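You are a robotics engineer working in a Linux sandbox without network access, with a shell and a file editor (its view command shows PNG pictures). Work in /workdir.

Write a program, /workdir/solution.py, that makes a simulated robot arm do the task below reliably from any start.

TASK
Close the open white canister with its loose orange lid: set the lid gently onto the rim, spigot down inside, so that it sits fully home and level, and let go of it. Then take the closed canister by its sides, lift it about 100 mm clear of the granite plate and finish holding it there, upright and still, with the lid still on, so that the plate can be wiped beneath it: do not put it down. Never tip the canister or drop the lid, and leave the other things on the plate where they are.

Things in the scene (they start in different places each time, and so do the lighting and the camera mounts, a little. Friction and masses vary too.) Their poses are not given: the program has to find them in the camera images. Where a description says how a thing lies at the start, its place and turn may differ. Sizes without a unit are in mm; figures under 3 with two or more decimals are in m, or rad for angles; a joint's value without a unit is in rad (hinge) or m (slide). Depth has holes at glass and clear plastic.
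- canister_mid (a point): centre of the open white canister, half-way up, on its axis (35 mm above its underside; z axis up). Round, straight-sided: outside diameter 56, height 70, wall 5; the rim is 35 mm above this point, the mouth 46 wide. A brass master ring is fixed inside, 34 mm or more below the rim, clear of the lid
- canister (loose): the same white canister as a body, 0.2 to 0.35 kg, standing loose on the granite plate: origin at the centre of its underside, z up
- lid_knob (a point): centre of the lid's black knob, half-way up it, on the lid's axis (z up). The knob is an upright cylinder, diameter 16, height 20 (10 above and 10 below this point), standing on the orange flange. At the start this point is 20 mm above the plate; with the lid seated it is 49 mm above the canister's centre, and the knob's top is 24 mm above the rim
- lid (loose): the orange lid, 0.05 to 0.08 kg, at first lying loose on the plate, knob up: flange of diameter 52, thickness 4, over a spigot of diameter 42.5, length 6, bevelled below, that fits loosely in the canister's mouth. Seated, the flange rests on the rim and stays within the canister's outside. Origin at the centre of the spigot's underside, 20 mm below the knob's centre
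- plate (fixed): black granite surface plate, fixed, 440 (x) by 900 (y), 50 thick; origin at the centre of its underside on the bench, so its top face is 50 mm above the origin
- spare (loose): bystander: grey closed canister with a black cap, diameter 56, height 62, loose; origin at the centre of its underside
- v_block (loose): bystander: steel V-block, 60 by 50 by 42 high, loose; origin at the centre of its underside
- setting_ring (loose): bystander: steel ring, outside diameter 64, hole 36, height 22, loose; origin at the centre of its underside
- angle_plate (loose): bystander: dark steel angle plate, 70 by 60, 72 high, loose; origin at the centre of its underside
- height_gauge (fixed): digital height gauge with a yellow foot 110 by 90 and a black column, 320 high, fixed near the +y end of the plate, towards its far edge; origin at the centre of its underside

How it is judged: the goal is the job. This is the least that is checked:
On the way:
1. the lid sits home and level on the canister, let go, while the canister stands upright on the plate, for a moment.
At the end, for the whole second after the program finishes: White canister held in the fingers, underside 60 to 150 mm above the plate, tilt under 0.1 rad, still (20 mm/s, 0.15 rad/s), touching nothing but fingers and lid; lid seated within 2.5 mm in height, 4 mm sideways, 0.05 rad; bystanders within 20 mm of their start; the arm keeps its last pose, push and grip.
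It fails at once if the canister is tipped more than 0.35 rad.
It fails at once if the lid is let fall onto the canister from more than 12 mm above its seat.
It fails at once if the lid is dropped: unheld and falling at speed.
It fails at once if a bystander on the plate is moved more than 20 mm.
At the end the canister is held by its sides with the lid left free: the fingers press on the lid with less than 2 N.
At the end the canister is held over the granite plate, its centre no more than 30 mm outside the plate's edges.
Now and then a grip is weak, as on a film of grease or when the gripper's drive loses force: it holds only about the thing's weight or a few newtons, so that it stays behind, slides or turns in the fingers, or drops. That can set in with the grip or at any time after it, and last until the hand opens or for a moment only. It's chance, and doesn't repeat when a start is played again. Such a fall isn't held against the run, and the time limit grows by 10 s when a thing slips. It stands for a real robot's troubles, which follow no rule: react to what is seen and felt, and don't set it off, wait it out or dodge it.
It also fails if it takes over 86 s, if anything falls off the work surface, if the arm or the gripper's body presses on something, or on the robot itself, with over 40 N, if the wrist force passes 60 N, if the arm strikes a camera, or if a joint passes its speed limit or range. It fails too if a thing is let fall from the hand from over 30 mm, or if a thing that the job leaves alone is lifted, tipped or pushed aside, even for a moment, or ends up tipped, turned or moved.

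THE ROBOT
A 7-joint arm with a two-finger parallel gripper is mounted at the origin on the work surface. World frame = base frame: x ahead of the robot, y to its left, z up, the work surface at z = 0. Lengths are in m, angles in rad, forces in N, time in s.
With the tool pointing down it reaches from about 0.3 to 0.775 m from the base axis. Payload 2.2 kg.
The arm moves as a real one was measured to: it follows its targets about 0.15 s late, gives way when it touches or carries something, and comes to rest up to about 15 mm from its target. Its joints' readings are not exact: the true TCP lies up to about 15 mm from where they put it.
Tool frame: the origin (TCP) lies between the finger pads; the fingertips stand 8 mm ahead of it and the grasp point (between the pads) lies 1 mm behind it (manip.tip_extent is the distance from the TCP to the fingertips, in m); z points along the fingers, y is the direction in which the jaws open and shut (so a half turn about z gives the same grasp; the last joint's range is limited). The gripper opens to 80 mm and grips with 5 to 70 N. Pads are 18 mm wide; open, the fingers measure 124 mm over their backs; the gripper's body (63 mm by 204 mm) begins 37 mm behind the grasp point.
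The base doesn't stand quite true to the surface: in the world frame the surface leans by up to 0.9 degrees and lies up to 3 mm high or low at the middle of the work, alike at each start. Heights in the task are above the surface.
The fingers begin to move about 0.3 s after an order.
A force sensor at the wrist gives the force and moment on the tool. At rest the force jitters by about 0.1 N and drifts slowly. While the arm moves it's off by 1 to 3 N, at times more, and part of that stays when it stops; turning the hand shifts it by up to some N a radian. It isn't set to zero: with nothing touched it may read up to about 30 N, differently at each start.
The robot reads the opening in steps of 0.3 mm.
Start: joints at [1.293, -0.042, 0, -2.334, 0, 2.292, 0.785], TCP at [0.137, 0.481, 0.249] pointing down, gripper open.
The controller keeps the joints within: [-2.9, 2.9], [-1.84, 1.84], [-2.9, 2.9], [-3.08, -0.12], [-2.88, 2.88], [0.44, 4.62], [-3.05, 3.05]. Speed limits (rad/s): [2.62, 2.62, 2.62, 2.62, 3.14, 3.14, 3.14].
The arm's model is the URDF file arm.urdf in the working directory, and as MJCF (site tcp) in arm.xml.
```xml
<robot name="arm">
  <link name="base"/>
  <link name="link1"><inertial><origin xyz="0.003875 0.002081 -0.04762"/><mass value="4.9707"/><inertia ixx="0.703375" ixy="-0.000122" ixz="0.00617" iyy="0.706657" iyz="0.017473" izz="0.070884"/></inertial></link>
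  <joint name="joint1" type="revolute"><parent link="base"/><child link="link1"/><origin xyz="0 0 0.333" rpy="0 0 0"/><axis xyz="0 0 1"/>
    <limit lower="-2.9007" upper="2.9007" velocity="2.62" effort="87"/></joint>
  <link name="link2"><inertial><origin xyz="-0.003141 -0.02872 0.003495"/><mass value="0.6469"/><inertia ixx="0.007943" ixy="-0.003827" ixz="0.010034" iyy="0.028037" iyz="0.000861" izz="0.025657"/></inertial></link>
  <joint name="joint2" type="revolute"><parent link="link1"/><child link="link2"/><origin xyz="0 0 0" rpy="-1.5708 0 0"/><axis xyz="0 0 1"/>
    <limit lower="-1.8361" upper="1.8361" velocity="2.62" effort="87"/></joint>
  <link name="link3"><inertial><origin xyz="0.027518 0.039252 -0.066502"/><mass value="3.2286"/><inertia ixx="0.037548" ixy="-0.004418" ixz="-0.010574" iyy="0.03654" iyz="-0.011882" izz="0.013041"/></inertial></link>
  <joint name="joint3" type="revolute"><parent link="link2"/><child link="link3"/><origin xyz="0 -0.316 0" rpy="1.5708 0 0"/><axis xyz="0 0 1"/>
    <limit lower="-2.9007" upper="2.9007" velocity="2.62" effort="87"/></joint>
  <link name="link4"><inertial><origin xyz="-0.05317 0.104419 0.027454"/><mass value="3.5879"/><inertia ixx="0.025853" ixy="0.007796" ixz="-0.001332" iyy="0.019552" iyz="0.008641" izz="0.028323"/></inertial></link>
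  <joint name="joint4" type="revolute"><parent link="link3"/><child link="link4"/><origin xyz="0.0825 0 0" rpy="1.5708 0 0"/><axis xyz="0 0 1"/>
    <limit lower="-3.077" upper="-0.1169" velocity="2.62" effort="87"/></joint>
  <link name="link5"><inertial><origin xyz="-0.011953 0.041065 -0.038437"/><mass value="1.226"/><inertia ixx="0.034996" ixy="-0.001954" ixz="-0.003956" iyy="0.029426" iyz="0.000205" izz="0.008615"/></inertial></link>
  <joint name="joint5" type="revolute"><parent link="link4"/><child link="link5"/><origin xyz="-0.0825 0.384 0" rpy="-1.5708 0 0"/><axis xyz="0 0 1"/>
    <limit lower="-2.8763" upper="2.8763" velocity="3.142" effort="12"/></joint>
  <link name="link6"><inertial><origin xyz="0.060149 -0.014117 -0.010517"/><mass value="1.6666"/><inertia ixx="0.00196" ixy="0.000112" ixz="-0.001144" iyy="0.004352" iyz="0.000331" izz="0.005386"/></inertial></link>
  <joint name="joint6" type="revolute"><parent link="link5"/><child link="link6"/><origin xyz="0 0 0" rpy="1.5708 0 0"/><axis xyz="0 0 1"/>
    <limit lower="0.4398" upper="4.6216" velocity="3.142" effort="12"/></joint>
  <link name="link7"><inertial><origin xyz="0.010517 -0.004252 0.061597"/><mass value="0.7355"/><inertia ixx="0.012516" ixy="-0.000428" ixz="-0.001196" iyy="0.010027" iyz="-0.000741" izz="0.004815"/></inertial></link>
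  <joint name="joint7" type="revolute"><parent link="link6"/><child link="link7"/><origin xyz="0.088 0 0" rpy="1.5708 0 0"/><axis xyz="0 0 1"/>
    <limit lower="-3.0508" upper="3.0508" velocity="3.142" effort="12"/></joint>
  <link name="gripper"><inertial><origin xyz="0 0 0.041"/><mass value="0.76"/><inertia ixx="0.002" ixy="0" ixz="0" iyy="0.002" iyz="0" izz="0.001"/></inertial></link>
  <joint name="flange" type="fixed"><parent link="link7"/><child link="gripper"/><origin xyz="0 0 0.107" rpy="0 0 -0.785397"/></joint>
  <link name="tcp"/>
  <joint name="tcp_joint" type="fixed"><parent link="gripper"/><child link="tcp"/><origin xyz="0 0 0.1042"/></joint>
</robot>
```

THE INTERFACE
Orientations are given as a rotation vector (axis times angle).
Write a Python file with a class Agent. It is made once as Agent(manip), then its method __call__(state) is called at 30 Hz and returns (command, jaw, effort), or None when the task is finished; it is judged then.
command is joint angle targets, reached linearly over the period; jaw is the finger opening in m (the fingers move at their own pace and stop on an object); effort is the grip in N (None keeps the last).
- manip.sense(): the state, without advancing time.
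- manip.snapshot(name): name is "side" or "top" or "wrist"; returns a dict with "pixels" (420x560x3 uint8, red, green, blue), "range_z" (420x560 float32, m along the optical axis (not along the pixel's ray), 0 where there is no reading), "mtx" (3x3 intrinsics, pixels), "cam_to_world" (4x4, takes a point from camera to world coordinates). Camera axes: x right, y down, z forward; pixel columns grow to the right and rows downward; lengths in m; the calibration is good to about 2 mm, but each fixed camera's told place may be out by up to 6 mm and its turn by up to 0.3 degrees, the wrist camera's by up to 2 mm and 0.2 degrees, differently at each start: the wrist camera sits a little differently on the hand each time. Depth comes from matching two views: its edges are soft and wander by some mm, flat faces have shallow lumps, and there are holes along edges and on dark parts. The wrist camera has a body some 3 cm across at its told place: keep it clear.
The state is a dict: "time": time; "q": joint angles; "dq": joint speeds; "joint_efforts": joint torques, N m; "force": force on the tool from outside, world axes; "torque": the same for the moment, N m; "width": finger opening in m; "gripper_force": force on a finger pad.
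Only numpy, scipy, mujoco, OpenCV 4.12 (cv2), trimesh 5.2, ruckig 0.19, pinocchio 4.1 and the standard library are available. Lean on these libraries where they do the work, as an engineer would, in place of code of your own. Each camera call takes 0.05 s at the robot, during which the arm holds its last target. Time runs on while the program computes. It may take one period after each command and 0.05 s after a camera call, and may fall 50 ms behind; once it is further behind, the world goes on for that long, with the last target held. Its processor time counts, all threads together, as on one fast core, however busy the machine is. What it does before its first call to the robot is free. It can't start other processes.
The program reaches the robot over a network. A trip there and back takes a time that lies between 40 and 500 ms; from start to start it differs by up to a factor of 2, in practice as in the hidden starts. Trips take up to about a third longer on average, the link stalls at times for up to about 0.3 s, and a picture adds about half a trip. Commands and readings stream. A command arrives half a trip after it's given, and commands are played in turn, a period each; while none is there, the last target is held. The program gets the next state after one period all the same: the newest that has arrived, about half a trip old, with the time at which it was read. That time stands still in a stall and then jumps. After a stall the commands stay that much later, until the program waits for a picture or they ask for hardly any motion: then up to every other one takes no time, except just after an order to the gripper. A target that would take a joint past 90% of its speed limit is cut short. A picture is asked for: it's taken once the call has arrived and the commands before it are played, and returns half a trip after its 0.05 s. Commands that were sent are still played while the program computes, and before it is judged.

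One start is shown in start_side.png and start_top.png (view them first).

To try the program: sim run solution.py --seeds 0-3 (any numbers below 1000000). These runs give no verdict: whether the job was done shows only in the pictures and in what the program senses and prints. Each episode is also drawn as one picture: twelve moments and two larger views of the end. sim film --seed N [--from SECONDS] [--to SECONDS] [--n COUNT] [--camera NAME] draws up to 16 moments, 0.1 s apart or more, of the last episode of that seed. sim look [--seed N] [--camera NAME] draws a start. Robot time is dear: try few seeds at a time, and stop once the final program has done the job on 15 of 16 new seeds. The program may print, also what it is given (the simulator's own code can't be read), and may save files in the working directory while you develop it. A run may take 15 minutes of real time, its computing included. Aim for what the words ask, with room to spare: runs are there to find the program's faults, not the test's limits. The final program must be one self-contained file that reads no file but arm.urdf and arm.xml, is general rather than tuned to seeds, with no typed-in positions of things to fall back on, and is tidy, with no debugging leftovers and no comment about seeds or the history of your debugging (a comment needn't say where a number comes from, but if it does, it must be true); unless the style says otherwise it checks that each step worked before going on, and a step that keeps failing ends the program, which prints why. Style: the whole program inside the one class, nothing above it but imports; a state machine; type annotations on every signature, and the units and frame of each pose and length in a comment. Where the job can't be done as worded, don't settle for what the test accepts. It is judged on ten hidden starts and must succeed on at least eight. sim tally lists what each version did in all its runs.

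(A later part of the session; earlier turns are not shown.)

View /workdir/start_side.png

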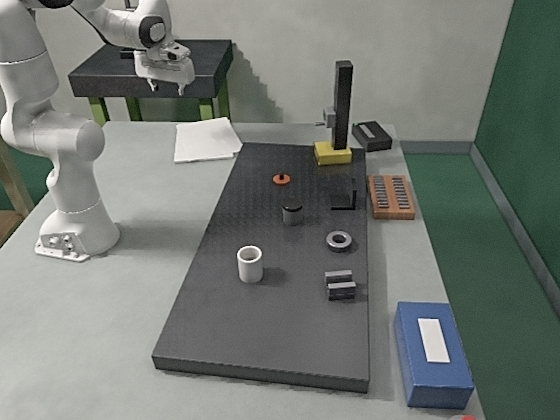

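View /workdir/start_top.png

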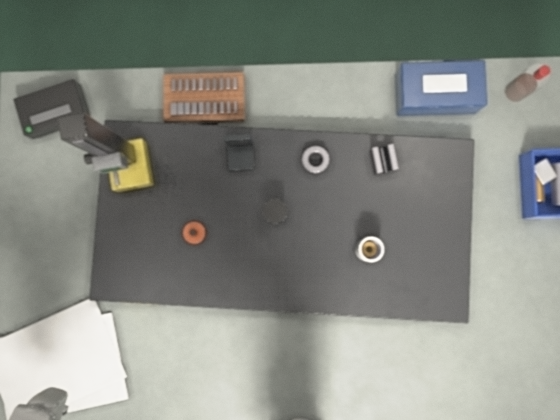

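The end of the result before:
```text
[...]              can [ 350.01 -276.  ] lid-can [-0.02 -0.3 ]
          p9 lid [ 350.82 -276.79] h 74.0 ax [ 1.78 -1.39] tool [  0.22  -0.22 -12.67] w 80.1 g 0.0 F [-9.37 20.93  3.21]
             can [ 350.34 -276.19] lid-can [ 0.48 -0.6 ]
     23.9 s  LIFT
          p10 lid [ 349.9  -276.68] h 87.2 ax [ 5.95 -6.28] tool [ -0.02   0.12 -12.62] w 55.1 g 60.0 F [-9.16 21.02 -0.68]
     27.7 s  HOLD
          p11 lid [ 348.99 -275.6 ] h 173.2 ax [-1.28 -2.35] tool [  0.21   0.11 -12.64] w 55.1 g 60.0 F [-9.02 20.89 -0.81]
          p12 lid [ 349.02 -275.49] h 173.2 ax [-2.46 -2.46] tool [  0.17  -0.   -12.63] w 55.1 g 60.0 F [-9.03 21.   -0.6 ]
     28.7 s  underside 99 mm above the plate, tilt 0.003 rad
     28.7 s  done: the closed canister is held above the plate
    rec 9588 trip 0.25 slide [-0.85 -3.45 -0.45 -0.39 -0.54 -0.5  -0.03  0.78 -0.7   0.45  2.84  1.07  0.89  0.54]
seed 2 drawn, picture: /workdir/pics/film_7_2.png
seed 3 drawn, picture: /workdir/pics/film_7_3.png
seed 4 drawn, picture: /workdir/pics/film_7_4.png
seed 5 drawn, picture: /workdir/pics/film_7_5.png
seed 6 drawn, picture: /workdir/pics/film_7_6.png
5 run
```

```bash
cd /workdir; python show.py 8640 2 3 4 5 7 8 9 10 11 12 13 19; python - <<'E'
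import pickle,cv2,numpy as np
L,P,M=pickle.load(open('d/r8640.pkl','rb'))
for i,pts in ((4,[(330,270),(290,280),(370,280)]),(8,[(330,190),(310,220)]),(10,[(330,270),(290,280),(370,280)])):
    h=cv2.cvtColor(P[i]['pixels'],cv2.COLOR_RGB2HSV); print([(h[v,u],P[i]['pixels'][v,u]) for u,v in pts])
for k in ('9588','4215'):
  L,P,M=pickle.load(open(f'd/r{k}.pkl','rb'))
  print([(round(s['time'],1),round(s['width']*1e3,1),round(s['gripper_force'],1)) for s,c,j in L[::8] if s['gripper_force']>0])
E
```

View /workdir/m.png

```text
[(array([ 18,  83, 247], dtype=uint8), array([247, 215, 167], dtype=uint8)), (array([ 17,  88, 247], dtype=uint8), array([247, 211, 162], dtype=uint8)), (array([ 17,  91, 249], dtype=uint8), array([249, 211, 160], dtype=uint8))]
[(array([128,   7, 144], dtype=uint8), array([141, 140, 144], dtype=uint8)), (array([ 19,  63, 248], dtype=uint8), array([248, 225, 187], dtype=uint8))]
[(array([ 14, 104, 245], dtype=uint8), array([245, 190, 145], dtype=uint8)), (array([ 14, 100, 247], dtype=uint8), array([247, 195, 150], dtype=uint8)), (array([ 14, 106, 245], dtype=uint8), array([245, 189, 143], dtype=uint8))]
[(9.3, 15.0, 35.0), (9.6, 15.4, 25.8), (9.8, 15.4, 25.7), (10.1, 15.4, 25.7), (10.3, 15.4, 25.7), (10.6, 15.4, 25.7), (11.2, 15.4, 25.7), (11.5, 15.4, 25.7), (11.8, 15.4, 25.7), (12.0, 15.4, 25.7), (12.2, 15.4, 25.7), (12.6, 15.4, 25.7), (12.8, 15.4, 25.7), (13.1, 15.4, 25.7), (13.4, 15.4, 25.7), (14.1, 15.4, 25.7), (14.3, 15.4, 25.7), (14.6, 15.4, 25.7), (14.9, 15.4, 25.7), (15.1, 15.4, 25.7), (15.9, 15.4, 25.7), (16.1, 15.4, 25.7), (16.4, 15.4, 25.7), (16.7, 15.4, 25.7), (16.9, 15.4, 25.7), (17.2, 15.4, 25.7), (17.5, 15.4, 25.7), (18.2, 15.4, 25.7), (18.4, 15.4, 25.7), (23.9, 55.1, 60.0), (24.2, 55.1, 60.0), (24.4, 55.1, 60.0), (24.7, 55.1, 60.0), (24.9, 55.1, 60.0), (25.2, 55.1, 60.0), (25.9, 55.1, 60.0), (26.1, 55.1, 60.0), (26.4, 55.1, 60.0), (26.7, 55.1, 60.0), (26.9, 55.1, 60.0), (27.2, 55.1, 60.0), (27.5, 55.1, 60.0), (28.1, 55.1, 60.0)]
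[(11.2, 15.0, 35.0), (11.5, 15.0, 35.0), (11.7, 15.0, 35.0), (12.0, 15.0, 35.0), (12.3, 15.0, 35.0), (12.5, 15.0, 35.0), (13.3, 15.0, 35.0), (13.6, 15.0, 35.0), (13.8, 15.0, 35.0), (14.1, 15.0, 35.0), (14.4, 15.0, 35.0), (14.7, 15.0, 35.0), (14.9, 15.0, 35.0), (15.2, 15.0, 35.0), (15.5, 15.0, 35.0), (15.7, 15.0, 35.0), (16.0, 15.0, 35.0), (16.3, 15.0, 35.0), (17.1, 15.0, 35.0), (17.4, 15.0, 35.0), (17.6, 15.0, 35.0), (17.8, 15.0, 35.0), (18.2, 15.0, 35.0), (19.0, 15.0, 35.0), (19.3, 15.0, 35.0), (19.5, 15.0, 35.0), (19.8, 15.0, 35.0), (20.1, 15.0, 35.0), (20.3, 15.0, 35.0), (20.6, 15.0, 35.0), (20.9, 15.0, 35.0), (21.1, 15.0, 35.0), (21.4, 15.0, 35.0), (21.7, 15.0, 35.0), (21.9, 15.0, 35.0), (22.2, 15.0, 35.0), (23.0, 15.0, 35.0), (23.4, 15.0, 35.0), (23.6, 15.0, 35.0), (23.9, 15.0, 35.0), (24.1, 15.0, 35.0), (24.4, 15.0, 35.0), (24.6, 15.0, 35.0), (25.6, 15.0, 35.0), (25.9, 15.0, 35.0), (26.1, 15.0, 35.0), (33.2, 54.2, 59.9), (33.5, 54.2, 59.9), (33.8, 54.2, 59.9), (34.1, 54.2, 59.9), (34.3, 54.2, 59.9), (34.6, 54.2, 59.9), (34.9, 54.2, 59.9), (35.7, 54.2, 59.9), (36.0, 54.2, 59.9), (36.2, 54.2, 59.9), (36.5, 54.2, 59.9), (36.8, 54.2, 59.9), (37.0, 54.2, 59.9), (37.2, 54.2, 59.9), (37.6, 54.2, 59.9), (38.3, 54.2, 59.9)]
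```

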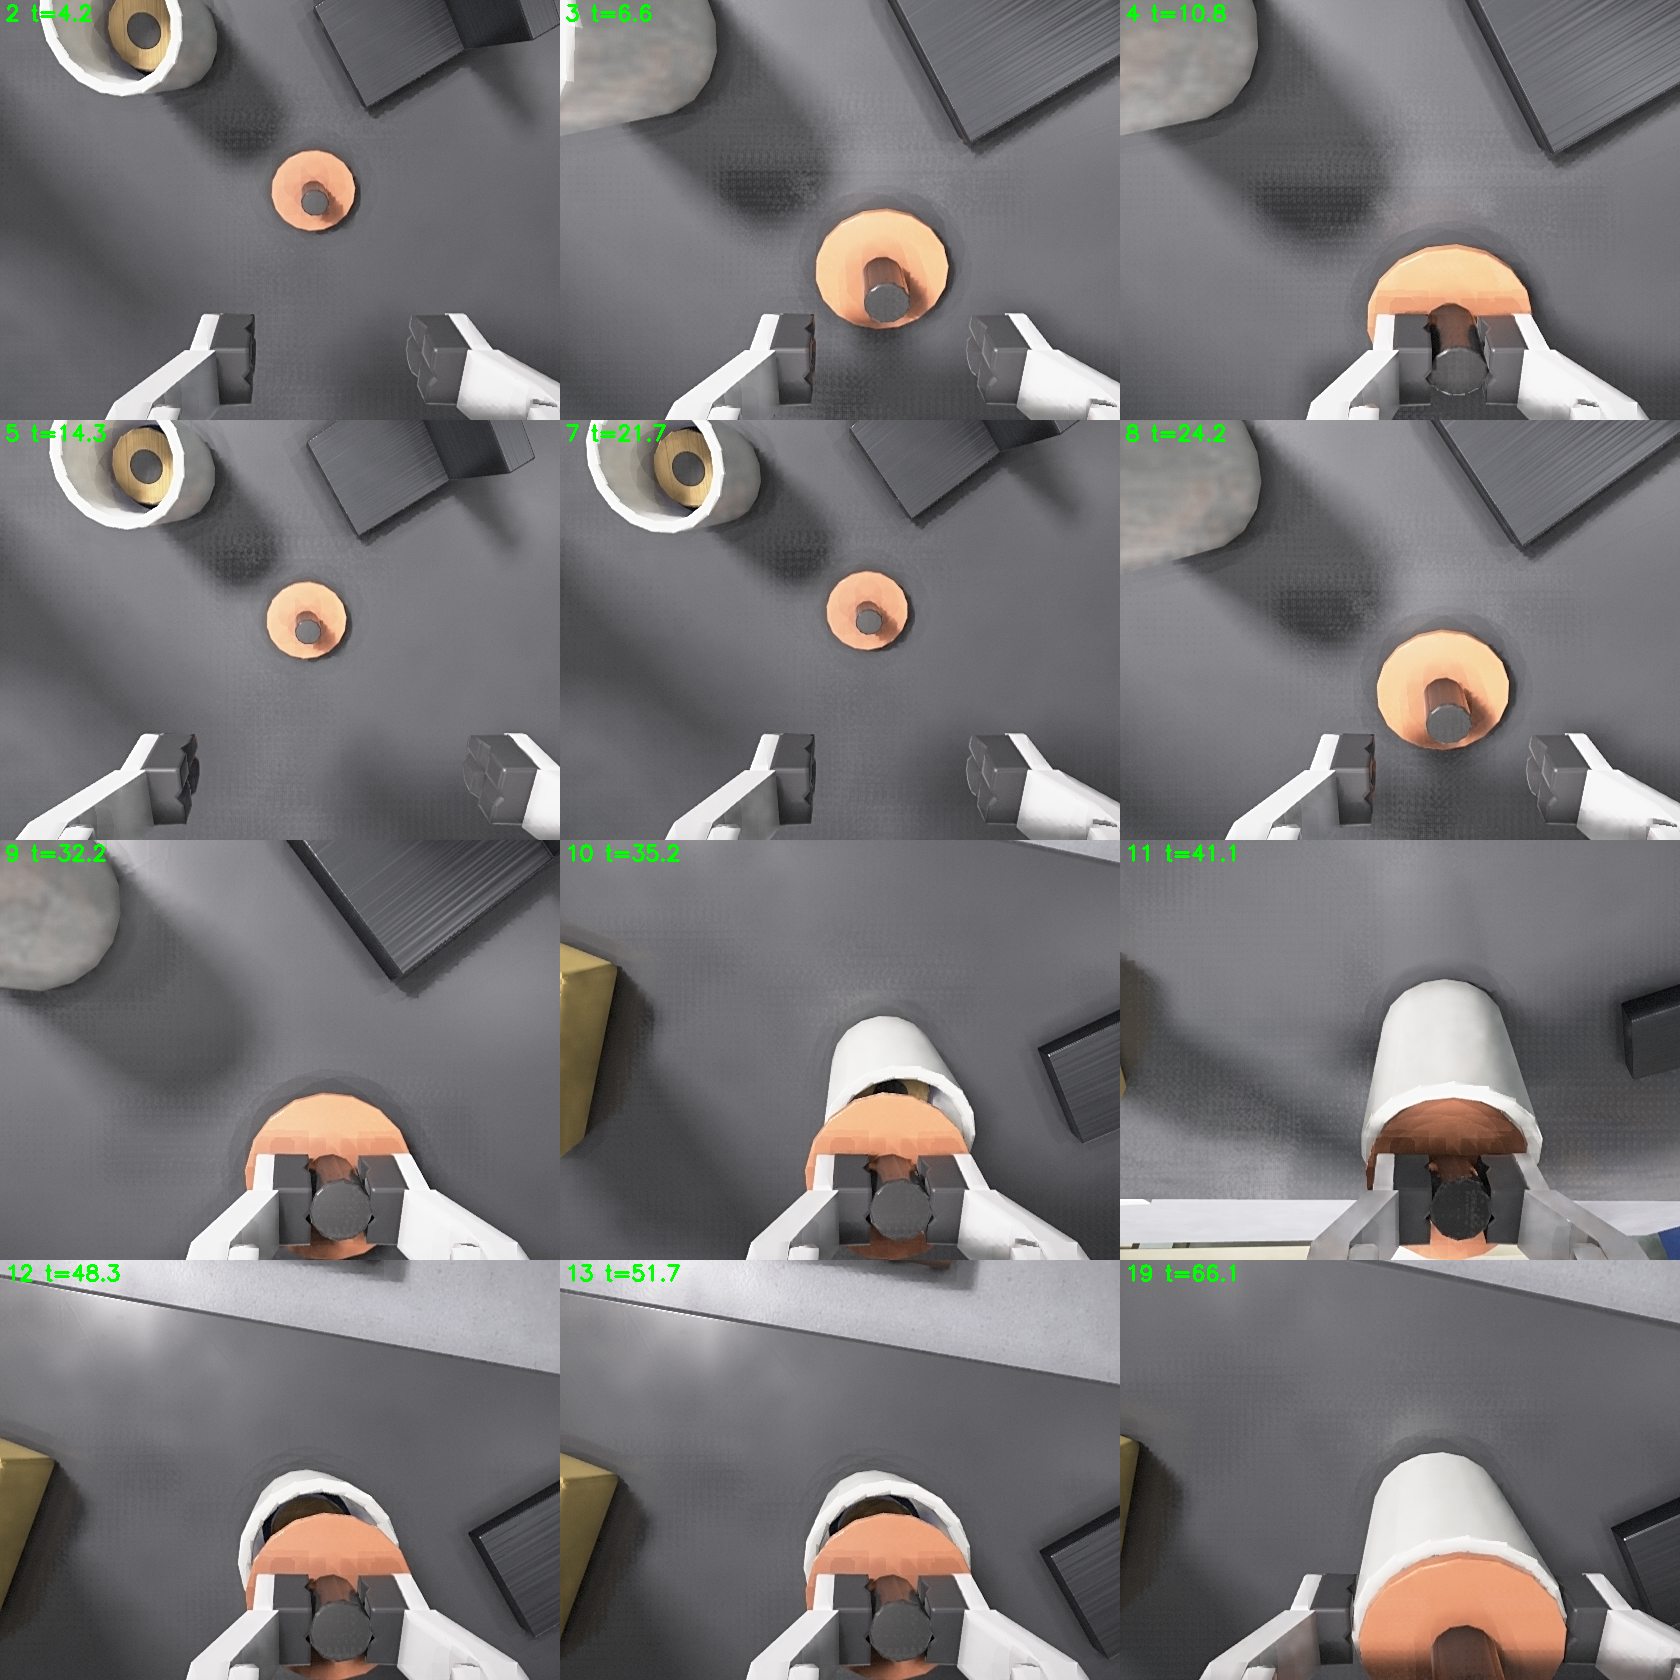

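```bash
cd /workdir; cat > ed.py <<'E'
import re
s=open('solution.py').read()
def rep(a,b):
    global s
    assert s.count(a)==1,(s.count(a),a); s=s.replace(a,b)
def block(start,end,new):
    global s
    i=s.index(start); j=s.index(end,i); s=s[:i]+new+s[j:]
rep("from scipy.optimize import","from scipy.optimize import")
rep("    CAN_EFFORT = 60.0\n","    CAN_EFFORT = 50.0\n")
rep("        self.held_width: float","        self.bound_for: np.ndarray | None = None  # joints, rad, ending a move not waited for\n        self.held_width: float")
rep("    bound_for = None\n\n","")
rep("""        self.slide_known = np.zeros((2, 7), bool)
""","""        self.slide_known = np.zeros((2, 7), bool)
        self.unloaded_slide_torque = self.slide_torque.copy()  # without the canister's weight
""")
rep("""        self.lid_in_tool = np.zeros(3)  # the lid's centre when last gripped, m, tool frame
""","""        self.registered = False  # whether the top camera's map has been shifted onto the wrist's
        self.lid_height = 0.0  # of the lid's centre when last seen, m above the plate
        self.lid_in_tool = np.zeros(3)  # the lid's centre as the canister was gripped, m, tool frame
        self.random = np.random.default_rng(0)
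""")
block("    def survey(","    # ------------------------------------------------------------------ perception",'''    def survey(self) -> Generator[None, None, State]:
        """Finds the plate, the lid, the canister and all obstacles with the top camera."""
        yield
        view = self.look_from_top()
        can_xy = self.spot_canister(view)
        lid = self.spot_lid(view, can_xy)
        lid_on_top = lid is not None and lid[2] > 0.8 * self.CAN_HEIGHT
        if lid is None or (can_xy is None and not lid_on_top):
            self.report("the top camera does not show both the lid and an upright canister")
            return self.State.SURVEY
        self.lid_xy = lid[:2]
        self.can_xy = lid[:2] if lid_on_top else can_xy
        self.map_obstacles(view)
        if lid_on_top:
            yield from self.travel(self.can_xy, self.TRAVEL_HEIGHT, self.canister_yaw())
            return self.State.INSPECT
        return self.State.GRASP_LID

    def grasp_lid(self) -> Generator[None, None, State]:
        """Takes the lid by its knob and checks that it comes up with the hand."""
        self.jaw = self.JAW_AROUND_KNOB
        yaw, lean = self.lid_approach()
        yield from self.travel(self.lid_xy, self.TRAVEL_HEIGHT, yaw)
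        for standoff, speed, tolerance in ((0.035, 0.12, 0.004), (0.0, 0.06, 0.0015)):  # m, m/s, m
            _, lid = self.observe()
            if self.tilt(lid.axis) > self.MAX_LID_TILT:
                raise self.Abort("the lid does not lie knob up")
            axis = lid.axis if self.tilt(lid.axis) > 0.06 else self.UP
            turn = self.swing(self.UP, axis) @ self.downwards(yaw, lean)
            grip = self.KNOB_GRIP + 0.004 * abs(lean)  # a leaning fingertip's corner stands lower
            target = lid.centre + (grip + standoff) * axis - self.jaw_offset * turn[:, 1]
            if (yield from self.reach(target, turn, speed, tolerance)) > 0.006:
                raise self.Lost("the hand did not reach the knob")
        yield from self.set_jaw(0.0, self.LID_EFFORT)
        if abs(self.state["width"] - self.KNOB_DIAMETER) > 0.003:
            raise self.Lost("the fingers did not close on the knob")
        self.held_width = self.state["width"]

        yield from self.move(target + self.TRIAL_LIFT * self.UP, turn, 0.05)
        view, lifted = self.observe()
        if view.tcp[2] - lifted.centre[2] > grip + 0.004 or self.grip_is_weak():
            self.report("the grip on the knob is weak")
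            yield from self.lower_and_let_go(lifted.height - lid.height)
            return self.State.INSPECT
        if abs(lifted.axis @ view.turn[:, 1]) < 0.03:
            self.jaw_offset = float(lifted.in_tool[1])
        yield from self.move(self.above(target, self.CARRY_HEIGHT), turn, 0.25, settle=False)
        yield from self.travel(self.can_xy, self.CARRY_HEIGHT, self.canister_yaw())
        return self.State.ALIGN_LID

    def align_lid(self) -> Generator[None, None, State]:
        """Levels the held lid and centres it just above the mouth, both seen in one picture."""
        for attempt in range(6):
            view, lid = self.observe(with_canister=True)
            tilt = self.tilt(lid.axis)
            if tilt > self.MAX_LID_TILT:
                raise self.Abort("the lid has turned too far in the fingers")
            goal = self.above(self.can_xy, self.SEATED_HEIGHT + self.HOVER_GAP)
            miss = goal - lid.centre
            sideways = np.hypot(*miss[:2])
            if sideways < (0.0008 if attempt < 3 else 0.0014) and abs(miss[2]) < 0.004 and tilt < 0.025:
                return self.State.SEAT_LID
            if tilt > 0.08:
                goal[2] += 0.020
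            elif sideways > 0.008:
                goal[2] += 0.008
            turn = self.swing(lid.axis, self.UP) @ view.turn if tilt > 0.015 else view.turn
            yield from self.reach(goal - turn @ lid.in_tool, turn, 0.06, 0.0008 if attempt else 0.003)
        self.report("the lid is not yet centred")
        return self.State.ALIGN_LID

    def seat_lid(self) -> Generator[None, None, State]:
        """Lowers the lid into the mouth and checks that it is home before letting go."""
        tcp, turn = self.level_pose()
        drop = self.lid_height - self.SEATED_HEIGHT + self.SEAT_PRESS  # m
        for _ in range(2):
            tcp = tcp - drop * self.UP
            yield from self.move(tcp, turn, 0.02, contact=True)
            view, lid = self.observe(with_canister=True)
            drop = lid.height - self.SEATED_HEIGHT
            if not 0.0008 < drop < 0.003:
                break
        if self.is_seated(lid):
            return self.State.RELEASE_LID
        self.report("the lid did not go home")
        yield from self.move(view.tcp + self.HOVER_GAP * self.UP, turn, 0.04)
        return self.State.ALIGN_LID

    def release_lid(self) -> Generator[None, None, State]:
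        """Lets go of the knob and checks that the lid stays home."""
        yield from self.set_jaw(self.JAW_OPEN, self.LID_EFFORT)
        _, lid = self.observe(with_canister=True)
        if not self.is_seated(lid):
            raise self.Lost("the lid is not seated")
        return self.State.GRASP_CANISTER

    def grasp_canister(self) -> Generator[None, None, State]:
        """Grips the closed canister's wall just below the rim, the knob inside the hand."""
        turn = self.downwards(self.yaw)

        def grip_point() -> np.ndarray:
            """The TCP at the grip, m, level frame."""
            return self.above(self.can_xy, self.CAN_HEIGHT - self.CAN_GRIP) - self.jaw_offset * turn[:, 1]

        tcp, facing = self.level_pose()
        stages = [0.0] * 3  # m above the grip
        if tcp[2] - grip_point()[2] > 0.04 or self.tilt(-facing[:, 2]) > 0.08:
            stages.insert(0, 0.03)
        for standoff in stages:
            yield from self.reach(grip_point() + standoff * self.UP, turn, 0.12 if standoff else 0.06,
                                  0.004 if standoff else 0.0013)
            view, lid = self.observe(with_canister=True)
            if not self.is_seated(lid):
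                raise self.Lost("the lid is not seated")
            miss = grip_point() - view.tcp
            if np.hypot(*miss[:2]) < 0.002 and abs(miss[2]) < 0.0015:
                break
        else:
            raise self.Lost("the hand did not reach the canister's sides")
        self.lid_in_tool = lid.in_tool
        yield from self.set_jaw(self.JAW_ON_CAN, self.CAN_EFFORT)
        if not self.JAW_ON_CAN + 0.0008 < self.state["width"] < 2 * self.CAN_RADIUS + 0.003:
            raise self.Lost("the fingers did not close on the canister")
        self.held_width = self.state["width"]
        return self.State.LIFT

    def lift(self) -> Generator[None, None, State]:
        """Raises the canister a little, checks the grip, then raises it the rest of the way."""
        self.unloaded_slide_torque = self.slide_torque.copy()
        tcp, _ = self.level_pose()
        turn = self.downwards(self.yaw)
        yield from self.move(tcp + self.TRIAL_LIFT * self.UP, turn, 0.04)
        view, lid = self.observe()
        if not self.is_secure(lid):
            return self.State.SET_DOWN
        rise = self.LIFT_HEIGHT - (lid.height - self.SEATED_HEIGHT)  # m
        yield from self.move(np.append(tcp[:2], view.tcp[2] + rise), turn, 0.12)
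        return self.State.HOLD

    def hold(self) -> Generator[None, None, State]:
        """Checks in two pictures that the canister hangs high, upright, closed and still."""
        _, first = self.observe()
        if not self.is_secure(first):
            return self.State.SET_DOWN
        yield from self.pause(0.2)
        view, lid = self.observe()
        yield from self.pause(0.0)
        if not self.is_secure(lid):
            return self.State.SET_DOWN
        if abs(lid.in_tool[2] - first.in_tool[2]) > 0.0003:
            self.report("the canister is creeping in the fingers")
            return self.State.HOLD
        underside = lid.height - self.SEATED_HEIGHT  # m above the plate
        self.report(f"underside {1e3 * underside:.0f} mm above the plate, tilt {self.tilt(lid.axis):.3f} rad")
        if abs(underside - self.LIFT_HEIGHT) > 0.012 or self.tilt(lid.axis) > 0.045:
            yield from self.move(view.tcp + (self.LIFT_HEIGHT - underside) * self.UP,
                                 self.swing(lid.axis, self.UP) @ view.turn, 0.05)
            return self.State.HOLD
        return self.State.DONE

    def set_down(self) -> Generator[None, None, State]:
        """Returns a slipping canister to the plate so that it can be gripped afresh."""
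        yield from self.lower_and_let_go(self.lid_height - self.SEATED_HEIGHT)
        return self.State.INSPECT

    def inspect(self) -> Generator[None, None, State]:
        """After a mishap: looks down with an empty hand and decides where to resume."""
        if self.jaw == self.JAW_ON_CAN or self.effort == self.CAN_EFFORT:
            self.slide_torque = self.unloaded_slide_torque.copy()
        yield from self.set_jaw(max(self.jaw, self.JAW_OPEN if self.jaw else self.JAW_AROUND_KNOB), self.LID_EFFORT)
        tcp, _ = self.level_pose()
        yield from self.move(self.above(tcp, self.TRAVEL_HEIGHT), self.downwards(self.yaw), 0.2)
        view = self.look()
        lid = self.fit_lid(view)
        if lid is None:
            return self.State.PARK
        self.note_lid(lid)
        if lid.height > 0.8 * self.CAN_HEIGHT:
            can_xy = self.fit_canister(view, lid, self.lid_xy)
            if can_xy is None:
                return self.State.PARK
            self.can_xy = can_xy
            if self.is_seated(lid):
                yield from self.set_jaw(self.JAW_OPEN, self.LID_EFFORT)
                yield from self.travel(self.can_xy, self.TRAVEL_HEIGHT, self.canister_yaw())
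                return self.State.GRASP_CANISTER
        elif np.linalg.norm(tcp[:2] - self.can_xy) < 0.06:
            can_xy = self.fit_canister(view, lid, self.can_xy)
            if can_xy is None:
                return self.State.PARK
            self.can_xy = can_xy
        return self.State.GRASP_LID

    def park(self) -> Generator[None, None, State]:
        """Takes the arm out of the top camera's way."""
        yield from self.travel(self.home[:2], self.home[2] - self.plate_z, self.home_yaw)
        return self.State.SURVEY

    # ------------------------------------------------------------------ checks

    def observe(self, with_canister: bool = False) -> tuple[View, Lid]:
        """Finds the lid, and the standing canister if asked, in one wrist picture; three tries."""
        for _ in range(3):
            view = self.look()
            lid = self.fit_lid(view)
            self.check_held()
            if lid is None:
                continue
            self.note_lid(lid)
            can_xy = self.fit_canister(view, lid, self.can_xy) if with_canister else self.can_xy
            if can_xy is not None:
                self.can_xy = can_xy
                return view, lid
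        reason = f"the wrist camera does not show the {'lid' if lid is None else 'canister upright'}"
        raise self.Lost(reason) if self.held_width is None else self.Abort(reason)

    def note_lid(self, lid: Lid) -> None:
        """Remembers the lid; its first sighting shifts the top camera's map onto the arm's readings."""
        if not self.registered:
            shift = lid.centre[:2] - self.lid_xy  # m
            self.can_xy = self.can_xy + shift
            self.plate_outline = self.plate_outline + shift
            self.obstacles[:, :2] += shift
            self.registered = True
        self.lid_xy, self.lid_height = lid.centre[:2], lid.height

    def check_held(self) -> None:
        """Raises Lost if the fingers have closed on the place of what they held."""
        if self.held_width is not None and self.state["width"] < max(self.held_width - 0.003, self.jaw + 0.0006):
            self.held_width = self.bound_for = None
            raise self.Lost("the fingers have lost what they held")

    def grip_is_weak(self) -> bool:
        return self.state["gripper_force"] < 0.85 * self.effort

    def is_seated(self, lid: Lid) -> bool:
        """Whether the lid sits home and level on the canister standing on the plate."""
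        return bool(abs(lid.height - self.SEATED_HEIGHT) < 0.0015 and self.tilt(lid.axis) < 0.04
                    and np.linalg.norm(lid.centre[:2] - self.can_xy) < 0.0035)

    def is_secure(self, lid: Lid) -> bool:
        """Whether the closed canister is firmly held, and still where the fingers took it."""
        slid = lid.in_tool[2] - self.lid_in_tool[2]  # m along tool z
        if abs(slid) > 0.004 or self.tilt(lid.axis) > 0.1 or self.grip_is_weak():
            self.report(f"the grip is weak: {self.state['gripper_force']:.0f} N, the canister slid "
                        f"{1e3 * slid:.1f} mm and leans {self.tilt(lid.axis):.2f} rad")
            return False
        return True

''')
rep("    KNOB_LENGTH = 0.020\n","")
rep("    LIFT_HEIGHT = 0.100  # the canister's underside above the plate\n","    LIFT_HEIGHT = 0.100  # the canister's underside above the plate\n    MAX_LID_TILT = 0.6  # rad that the hand will lean to follow the lid\n")
rep("TRIAL_LIFT = 0.012","TRIAL_LIFT = 0.014")
rep("""        return ((hsv[..., 0] < 15) | (hsv[..., 0] > 175)) & (hsv[..., 1] > 60) & (hsv[..., 2] > 70)
""","""        \"\"\"A wide range of colour, as strong light turns the lid pale and yellowish.\"\"\"
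        return ((hsv[..., 0] < 32) | (hsv[..., 0] > 175)) & (hsv[..., 1] > 40) & (hsv[..., 2] > 50)
""")
block("    @staticmethod\n    def fit_plane","    def over_plate",'''    def fit_plane(self, points: np.ndarray, band: float) -> tuple[np.ndarray, np.ndarray]:
        """A point and the upward normal of the plane with most points within band, m, in their frame."""
        sample = self.random.choice(points, 600)
        a, b, c = sample.reshape(3, -1, 3)
        normals = np.cross(b - a, c - a)
        normals /= np.linalg.norm(normals, axis=1, keepdims=True) + 1e-15
        support = (np.abs(sample @ normals.T - np.sum(a * normals, axis=1)) < band).sum(axis=0)
        best = np.argmax(support * (np.abs(normals[:, 2]) > 0.3))
        middle, normal = a[best], normals[best]
        for _ in range(3):
            kept = points[np.abs((points - middle) @ normal) < band]
            middle = kept.mean(axis=0)
            normal = np.linalg.eigh((kept - middle).T @ (kept - middle))[1][:, 0]
        return middle, normal * np.sign(normal[2])

''')
rep("face[::10], (0.008, 0.005))","face[::10], 0.005)")
rep("sample, (0.008, 0.004, 0.002, 0.0015))","sample, 0.0015)")
block("        for blob in self.blobs(orange, 80):","    def inside_canister",'''        for blob in sorted(self.blobs(orange, 80), key=lambda blob: np.median((view.hsv[blob][:, 0] + 10) % 180)):
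            centre, radius = cv2.minEnclosingCircle(view.points[blob][:, :2].astype(np.float32))
            if abs(radius - self.FLANGE_RADIUS) < 0.008:
                return np.array([*centre, np.median(view.height[blob])])
        return None

''')
rep('"""The orange flange in a top view:','"""The reddest patch of the flange\'s size in a top view:')
rep("axis=-1) < 0.034) & (view.height < 0.05)","axis=-1) < self.CAN_RADIUS) & (view.height < 0.05)")
rep("return_index=True)[1]]\n","return_index=True)[1]]\n        self.registered = False\n")
block("        for blob in self.blobs(orange, 500)","        points = view.points[wall]",'''        for blob in self.blobs(orange, 500)[:4]:
            middle, axis = self.fit_plane(view.points[blob], 0.0006)
            basis = self.swing(self.UP, axis)
            face = (view.points[blob] - middle) @ basis
            face = face[np.abs(face[:, 2]) < 0.0012, :2].astype(np.float32)
            if len(face) < 300:
                continue
            outline = cv2.convexHull(face)[:, 0].astype(float)
            fit = least_squares(
                lambda c: np.append(np.linalg.norm(outline - c[:2], axis=1) - c[2], c[2] - self.FLANGE_RADIUS),
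                [*cv2.minEnclosingCircle(face)[0], self.FLANGE_RADIUS],
                loss="soft_l1", f_scale=0.0002, x_scale=0.001)
            centre = middle + basis[:, :2] @ fit.x[:2]
            if (abs(fit.x[2] - self.FLANGE_RADIUS) < 0.002 and np.median(np.abs(fit.fun)) < 0.001
                    and self.is_solid_disc(view, centre, axis)):
                return self.Lid(centre, axis, float(centre[2] - self.plate_z), (centre - view.tcp) @ view.turn)
        return None

    def is_solid_disc(self, view: View, centre: np.ndarray, axis: np.ndarray) -> bool:
        """Whether a wrist view's rays end on a flange at centre (m, level frame) and none pass through."""
        eye = view.tcp + view.turn @ self.mount[:3, 3]
        rays = view.points[::2, ::2].reshape(-1, 3) - eye
        hits = eye + rays * ((centre - eye) @ axis / (rays @ axis))[:, None]
        aimed = np.linalg.norm(hits - centre, axis=1) < self.FLANGE_RADIUS - 0.002
        above = (eye + rays[aimed] - centre) @ axis  # m
        return bool(aimed.sum() > 50 and np.mean(np.abs(above) < 0.0012) > 0.25 and np.mean(above < -0.002) < 0.06)

    def fit_canister(self, view: View, lid: Lid, near: np.ndarray) -> np.ndarray | None:
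        """The axis, m, level frame xy, of the canister standing near that place in a wrist view."""
        wall = ((view.height > 0.040) & (view.height < self.CAN_HEIGHT + 0.001) & (view.hsv[..., 2] > 50)
                & (np.linalg.norm(view.points[..., :2] - near, axis=-1) < self.CAN_RADIUS + 0.03))
''')
rep("starts = self.can_xy + ","starts = near + ")
block("    def clearance(","    def travel(",'''    def clearance(self, obstacles: np.ndarray, xy: np.ndarray, height: float, turn: np.ndarray,
                  jaw: float) -> float:
        """Least distance, m, of obstacles from the hand at xy (m, base frame), height and turn."""
        local = (obstacles - [*xy, height]) @ turn
        camera = self.mount[:3, 3]
        # Prisms that run back along the hand, m, tool frame: centre xy, half sizes, front face z.
        parts = (((0, 0), (0.012, jaw / 2 + 0.022), 0.008),  # fingers
                 ((0, 0), (0.032, 0.102), -0.037),  # gripper body
                 ((camera[0] - 0.015, camera[1]), (0.035, 0.025), camera[2] + 0.022),  # wrist camera
                 ((0, 0), (0.060, 0.060), -0.100))  # wrist
        gaps = (np.column_stack([np.abs(local[:, :2] - centre) - half, local[:, 2] - front])
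                for centre, half, front in parts)
        return min(float(np.linalg.norm(np.maximum(gap, 0), axis=1).min(initial=1.0)) for gap in gaps)

    def best_approach(self, obstacles: np.ndarray, xy: np.ndarray, height: float, jaw: float,
                      leans: tuple[float, ...]) -> tuple[float, float]:
        """Yaw and lean, rad, with room for the hand at xy (m, base frame) and height.

        The first of the leans that gives ample room is taken, and else the roomiest of all.
        """
        bearing = np.arctan2(xy[1], xy[0])
        obstacles = obstacles[np.linalg.norm(obstacles[:, :2] - xy, axis=1) < 0.17]
        yaws = bearing + np.linspace(-1.8, 3.1, 50)  # within the last joint's range
        options = []
        for lean in leans:
            room = np.array([self.clearance(obstacles, xy, height, self.downwards(yaw, lean), jaw) for yaw in yaws])
            best = np.argmax(np.minimum(room, 0.03) - 0.003 * np.abs(yaws - bearing))
            options.append((room[best], float(yaws[best]), lean))
            if room[best] > 0.008:
                break
        most, yaw, lean = max(options)
        if most < 0.002:
            raise self.Abort("there is no room for the hand")
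        return yaw, lean

    def lid_approach(self) -> tuple[float, float]:
        """The yaw about base z and the lean, rad, at which to take the lid."""
        if np.linalg.norm(self.lid_xy - self.can_xy) < self.CAN_RADIUS:
            return self.canister_yaw(), 0.0
        angles = np.linspace(0, 2 * np.pi, 36)
        rim = [*self.can_xy, self.CAN_HEIGHT] + self.CAN_RADIUS * np.column_stack(
            [np.cos(angles), np.sin(angles), 0 * angles])
        return self.best_approach(np.vstack([self.obstacles, rim]), self.lid_xy, self.FLANGE_TOP + self.KNOB_GRIP,
                                  self.JAW_AROUND_KNOB, (0.0, 0.35, -0.35))

    def canister_yaw(self) -> float:
        """The yaw, rad about base z, at which to close and take the canister."""
        return self.best_approach(self.obstacles, self.can_xy, self.CAN_HEIGHT - self.CAN_GRIP,
                                  self.JAW_OPEN, (0.0,))[0]

''')
rep("self.yaw + u * (yaw - self.yaw), self.JAW_OPEN)","self.downwards(self.yaw + u * (yaw - self.yaw)), self.JAW_OPEN)")
rep("""        swing = Rotation.from_rotvec((yaw - self.yaw) * self.UP)
        self.yaw = yaw
        if np.linalg.norm(goal - start) > 0.003 or swing.magnitude() > 0.03:
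            yield from self.move(goal, self.downwards(yaw), 0.45, bow=bow * inwards, spin=swing)
""","""        spin, self.yaw = yaw - self.yaw, yaw
        if np.linalg.norm(goal - start) > 0.015 or abs(spin) > 0.15:
            yield from self.move(goal, self.downwards(yaw), 0.45, bow=bow * inwards, spin=spin)
""")
block("    def downwards(","    @staticmethod\n    def swing",'''    @staticmethod
    def downwards(yaw: float, lean: float = 0.0) -> np.ndarray:
        """Tool to level frame for a downward hand, its x axis at yaw, leaning about its y; rad."""
        return Rotation.from_euler("ZYX", [yaw, lean, np.pi]).as_matrix()

''')
rep("spin: Rotation | None = None) -> Generator[None, None, None]:","spin: float = 0.0) -> Generator[None, None, bool]:")
rep("""        The path is straight but for bow, m, base frame, which is added at its middle. The targets
        lead each joint by the torque at which it slides, so that friction does not stop it short.
""","""        The path is straight but for bow, m, base frame, which is added at its middle; spin, rad
        about base z, tells which way round to turn. The targets lead each joint by the torque at
        which it slides, so that friction does not stop it short. contact says that the move is
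        meant to end on something. Returns False if a descent was blocked and has been undone.
""")
rep("np.zeros(3) if spin is None else spin.as_rotvec()","spin * self.UP")
rep("        lift = self.state[\"force\"][2]\n","        free_force = self.state[\"force\"][2]  # N\n        descending = tcp[2] < start[2] - length / 2\n")
block("            if tcp[2] < start[2] - length / 2 and","        joints = self.state[\"q\"]\n        torque",'''            if descending and self.state["force"][2] - free_force > self.CONTACT_FORCE:
                self.report("the hand met something on its way down")
                self.bound_for = None
                yield from self.move(self.level_pose()[0] + 0.008 * self.UP, self.level_pose()[1], 0.1, contact=True)
                return False
        self.bound_for = None if settle else knots[-1]
        if settle:
            yield from self.wait_until_steady(lambda: self.state["q"], 0.0003, self.trip + 0.2)
            if not contact:
                self.learn_friction(first, moving, forwards)
        return True

    def learn_friction(self, first: np.ndarray, moving: np.ndarray, forwards: np.ndarray) -> None:
        """Renews the sliding torques from where the joints that set out from first (rad) stopped."""
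''')
block("    def reach(","    def lower_and_let_go",'''    def reach(self, tcp: np.ndarray, turn: np.ndarray, speed: float,
              tolerance: float) -> Generator[None, None, float]:
        """Moves as move does, correcting up to twice to within tolerance, m; returns the miss, m."""
        for _ in range(3):
            free = yield from self.move(tcp, turn, speed)
            miss = float(np.linalg.norm(self.level_pose()[0] - tcp))
            if miss < tolerance or not free:
                break
        return miss

''')
rep("""        yield from self.set_jaw(self.JAW_OPEN, self.effort)
""","""        yield from self.open_hand()

    def open_hand(self) -> Generator[None, None, None]:
        \"\"\"Opens as far as the approach to the thing in the fingers was planned for.\"\"\"
        if self.jaw == self.JAW_ON_CAN:
            self.slide_torque = self.unloaded_slide_torque.copy()
        yield from self.set_jaw(self.JAW_OPEN if self.jaw >= self.JAW_ON_CAN else self.JAW_AROUND_KNOB,
                                self.LID_EFFORT)
""")
block("        if self.jaw == self.JAW_ON_CAN or self.effort","        tcp, _ = self.level_pose()","""        yield from self.wait_until_steady(lambda: self.state["q"], 0.0003, 0.0)
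        yield from self.open_hand()
""")
rep("        self.unloaded_slide_torque = self.slide_torque.copy()\n        tcp","        tcp")
rep("        self.lid_in_tool = lid.in_tool\n","        self.lid_in_tool = lid.in_tool\n        self.unloaded_slide_torque = self.slide_torque.copy()\n")
rep("if opening == self.JAW_OPEN and self.state[\"width\"] < opening - 0.005:","if self.state[\"width\"] < opening - 0.005:")
s=s[:s.index("            if self.held_width is not None and self.state[\"width\"] < self.held_width - 0.002")]+"            self.check_held()\n"
open('solution.py','w').write(s)
d=open('dbg.txt').read()
d=d.replace("def fit_canister(s,v,l):","def fit_canister(s,v,l,n):").replace("fit_canister(v,l)","fit_canister(v,l,n)")
d=d.replace("best_yaw(s,o,xy,h,j)","best_approach(s,o,xy,h,j,ls)").replace("best_yaw(o,xy,h,j)","best_approach(o,xy,h,j,ls)").replace("'      yaw %.2f room %.0f'%(y,1e3*s.clearance(o,xy,h,y,j))","'      yaw %.2f lean %.2f room %.0f'%(*y,1e3*s.clearance(o,xy,h,s.downwards(*y),j))")
d=d.replace("        yield from super().move","        r=yield from super().move")+"        return r\n"
open('dbg.txt','w').write(d)
E
python ed.py; cat > replay.py <<'E'
import pickle,glob,sys,numpy as np,time
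from solution import Agent
np.set_printoptions(precision=1,suppress=True,linewidth=200)
for f in sys.argv[1:] or sorted(glob.glob('d/r*.pkl')):
    L,P,M=pickle.load(open(f,'rb')); A=Agent(None); print(f)
    for i,p in enumerate(P[1:],1):
        A.snapshot=lambda n:p; A.state=p['st']; A.mount=p['mount']
        t=time.process_time()
        if p['name']=='top':
            v=A.look_from_top(); c=A.spot_canister(v); l=A.spot_lid(v,c); o=A.plate_outline; print('  top',c*1e3,l*1e3,np.linalg.norm(o[1:3]-o[:2],axis=1)*1e3); continue
        A.can_xy=p['can'];A.plate_z=p['pz'];A.plate_outline=p['outline']; v=A.look(); l=A.fit_lid(v)
        print('  ',i,None if l is None else (f'{l.height*1e3:.1f} {l.axis[:2]*1e3} {l.in_tool*1e3}'),'%.2f'%(time.process_time()-t))
E
python replay.py d/r8640.pkl d/r21497.pkl; python replay.py | grep -E "None|top"
```

```text
d/r8640.pkl
  top [618.4 133.4] [544.3  34.8   8.9] [897.5 438.3]
   2 10.0 [-2.9  2.3] [  5.9   2.3 134. ] 0.04
   3 10.0 [ 5.9 -3. ] [ 0.5 -0.5 42.8] 0.03
   4 20.9 [ 1.  -2.3] [ 0.7 -1.  12.9] 0.04
   5 9.8 [-3.5  2.2] [ -3.4  -1.2 142.4] 0.03
  top [618.3 134.6] [541.8  38.4   9.1] [896.3 438.2]
   7 9.8 [-1.6  1.8] [  4.   -1.1 140.2] 0.03
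   8 10.0 [ 5.2 -1.2] [ 0.1  0.  42.9] 0.03
   9 14.8 [16.9 42.6] [-2.2 -1.1  9. ] 0.04
   10 94.0 [289.5  34.7] [-2.3 -1.   9.1] 0.04
   11 80.7 [766.3 193.7] [-2.2 -1.1  8.8] 0.04
   12 84.3 [-19.4  19.5] [-1.9 -1.1  8.8] 0.04
   13 80.0 [-3.1 -6.3] [-1.9 -1.   8.7] 0.04
   14 84.4 [-25.  -12.6] [-2.1 -1.   9. ] 0.04
   15 73.9 [-12.5  -5.1] [-2.5 -0.9  8.7] 0.04
   16 73.9 [ 3.  -1.9] [-2.  -0.8  7.2] 0.04
   17 73.9 [0.  1.3] [  0.    1.2 -12. ] 0.05
   18 73.8 [-2.5  0.2] [  0.4  -1.6 -12.3] 0.05
   19 86.8 [4.6 3.7] [  0.3  -0.5 -12.3] 0.05
   20 173.2 [ 3.  -0.3] [  0.2  -0.5 -12.3] 0.05
   21 173.3 [ 4.1 -0.1] [  0.3  -0.4 -12.4] 0.05
d/r21497.pkl
  top [ 530.4 -169.3] [605.1 205.9   9.8] [440.7 895. ]
   2 9.9 [-0.7 -1.8] [  6.8   7.7 137.9] 0.03
   3 9.9 [ 0.6 -0.3] [ 0.7  1.5 42.7] 0.04
   4 20.8 [8.2 1.1] [ 0.6 -1.  12.4] 0.04
   5 102.0 [ 1.4 -7.7] [ 0.7 -1.1 12.3] 0.04
   6 91.8 [ 3.1 -9.2] [ 0.6 -1.1 12.4] 0.04
   7 85.2 [-9.6 -1.2] [ 0.5 -1.1 12.6] 0.04
   8 74.2 [ -1.6 -12.5] [ 0.4 -1.  12.4] 0.04
   9 74.0 [2.6 5.2] [ 0.4 -1.  12.1] 0.04
   10 74.0 [0.3 2.8] [  0.4  -1.  -12.6] 0.04
   11 88.5 [ 2.9 -1.3] [  0.8  -1.  -12.5] 0.04
   12 173.2 [-3.8 -1.2] [  1.   -0.9 -12.5] 0.04
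   13 173.3 [ 2.9 -0.9] [  0.6  -1.  -12.6] 0.05
  top [ 530.4 -169.3] [605.1 205.9   9.8] [440.7 895. ]
  top [525.5 209. ] [491.7  35.4   8.8] [897.6 437.6]
  top [505.9 273.1] [ 532.4 -132.1    9.5] [438.6 897.6]
  top [ 491.7 -158.1] [439.7 -61.9   9.3] [438.7 896. ]
  top [618.4 133.4] [544.3  34.8   8.9] [897.5 438.3]
  top [618.3 134.6] [541.8  38.4   9.1] [896.3 438.2]
  top [ 343.9 -274.7] [433.5 -71.2  10.4] [436.7 898.1]
```

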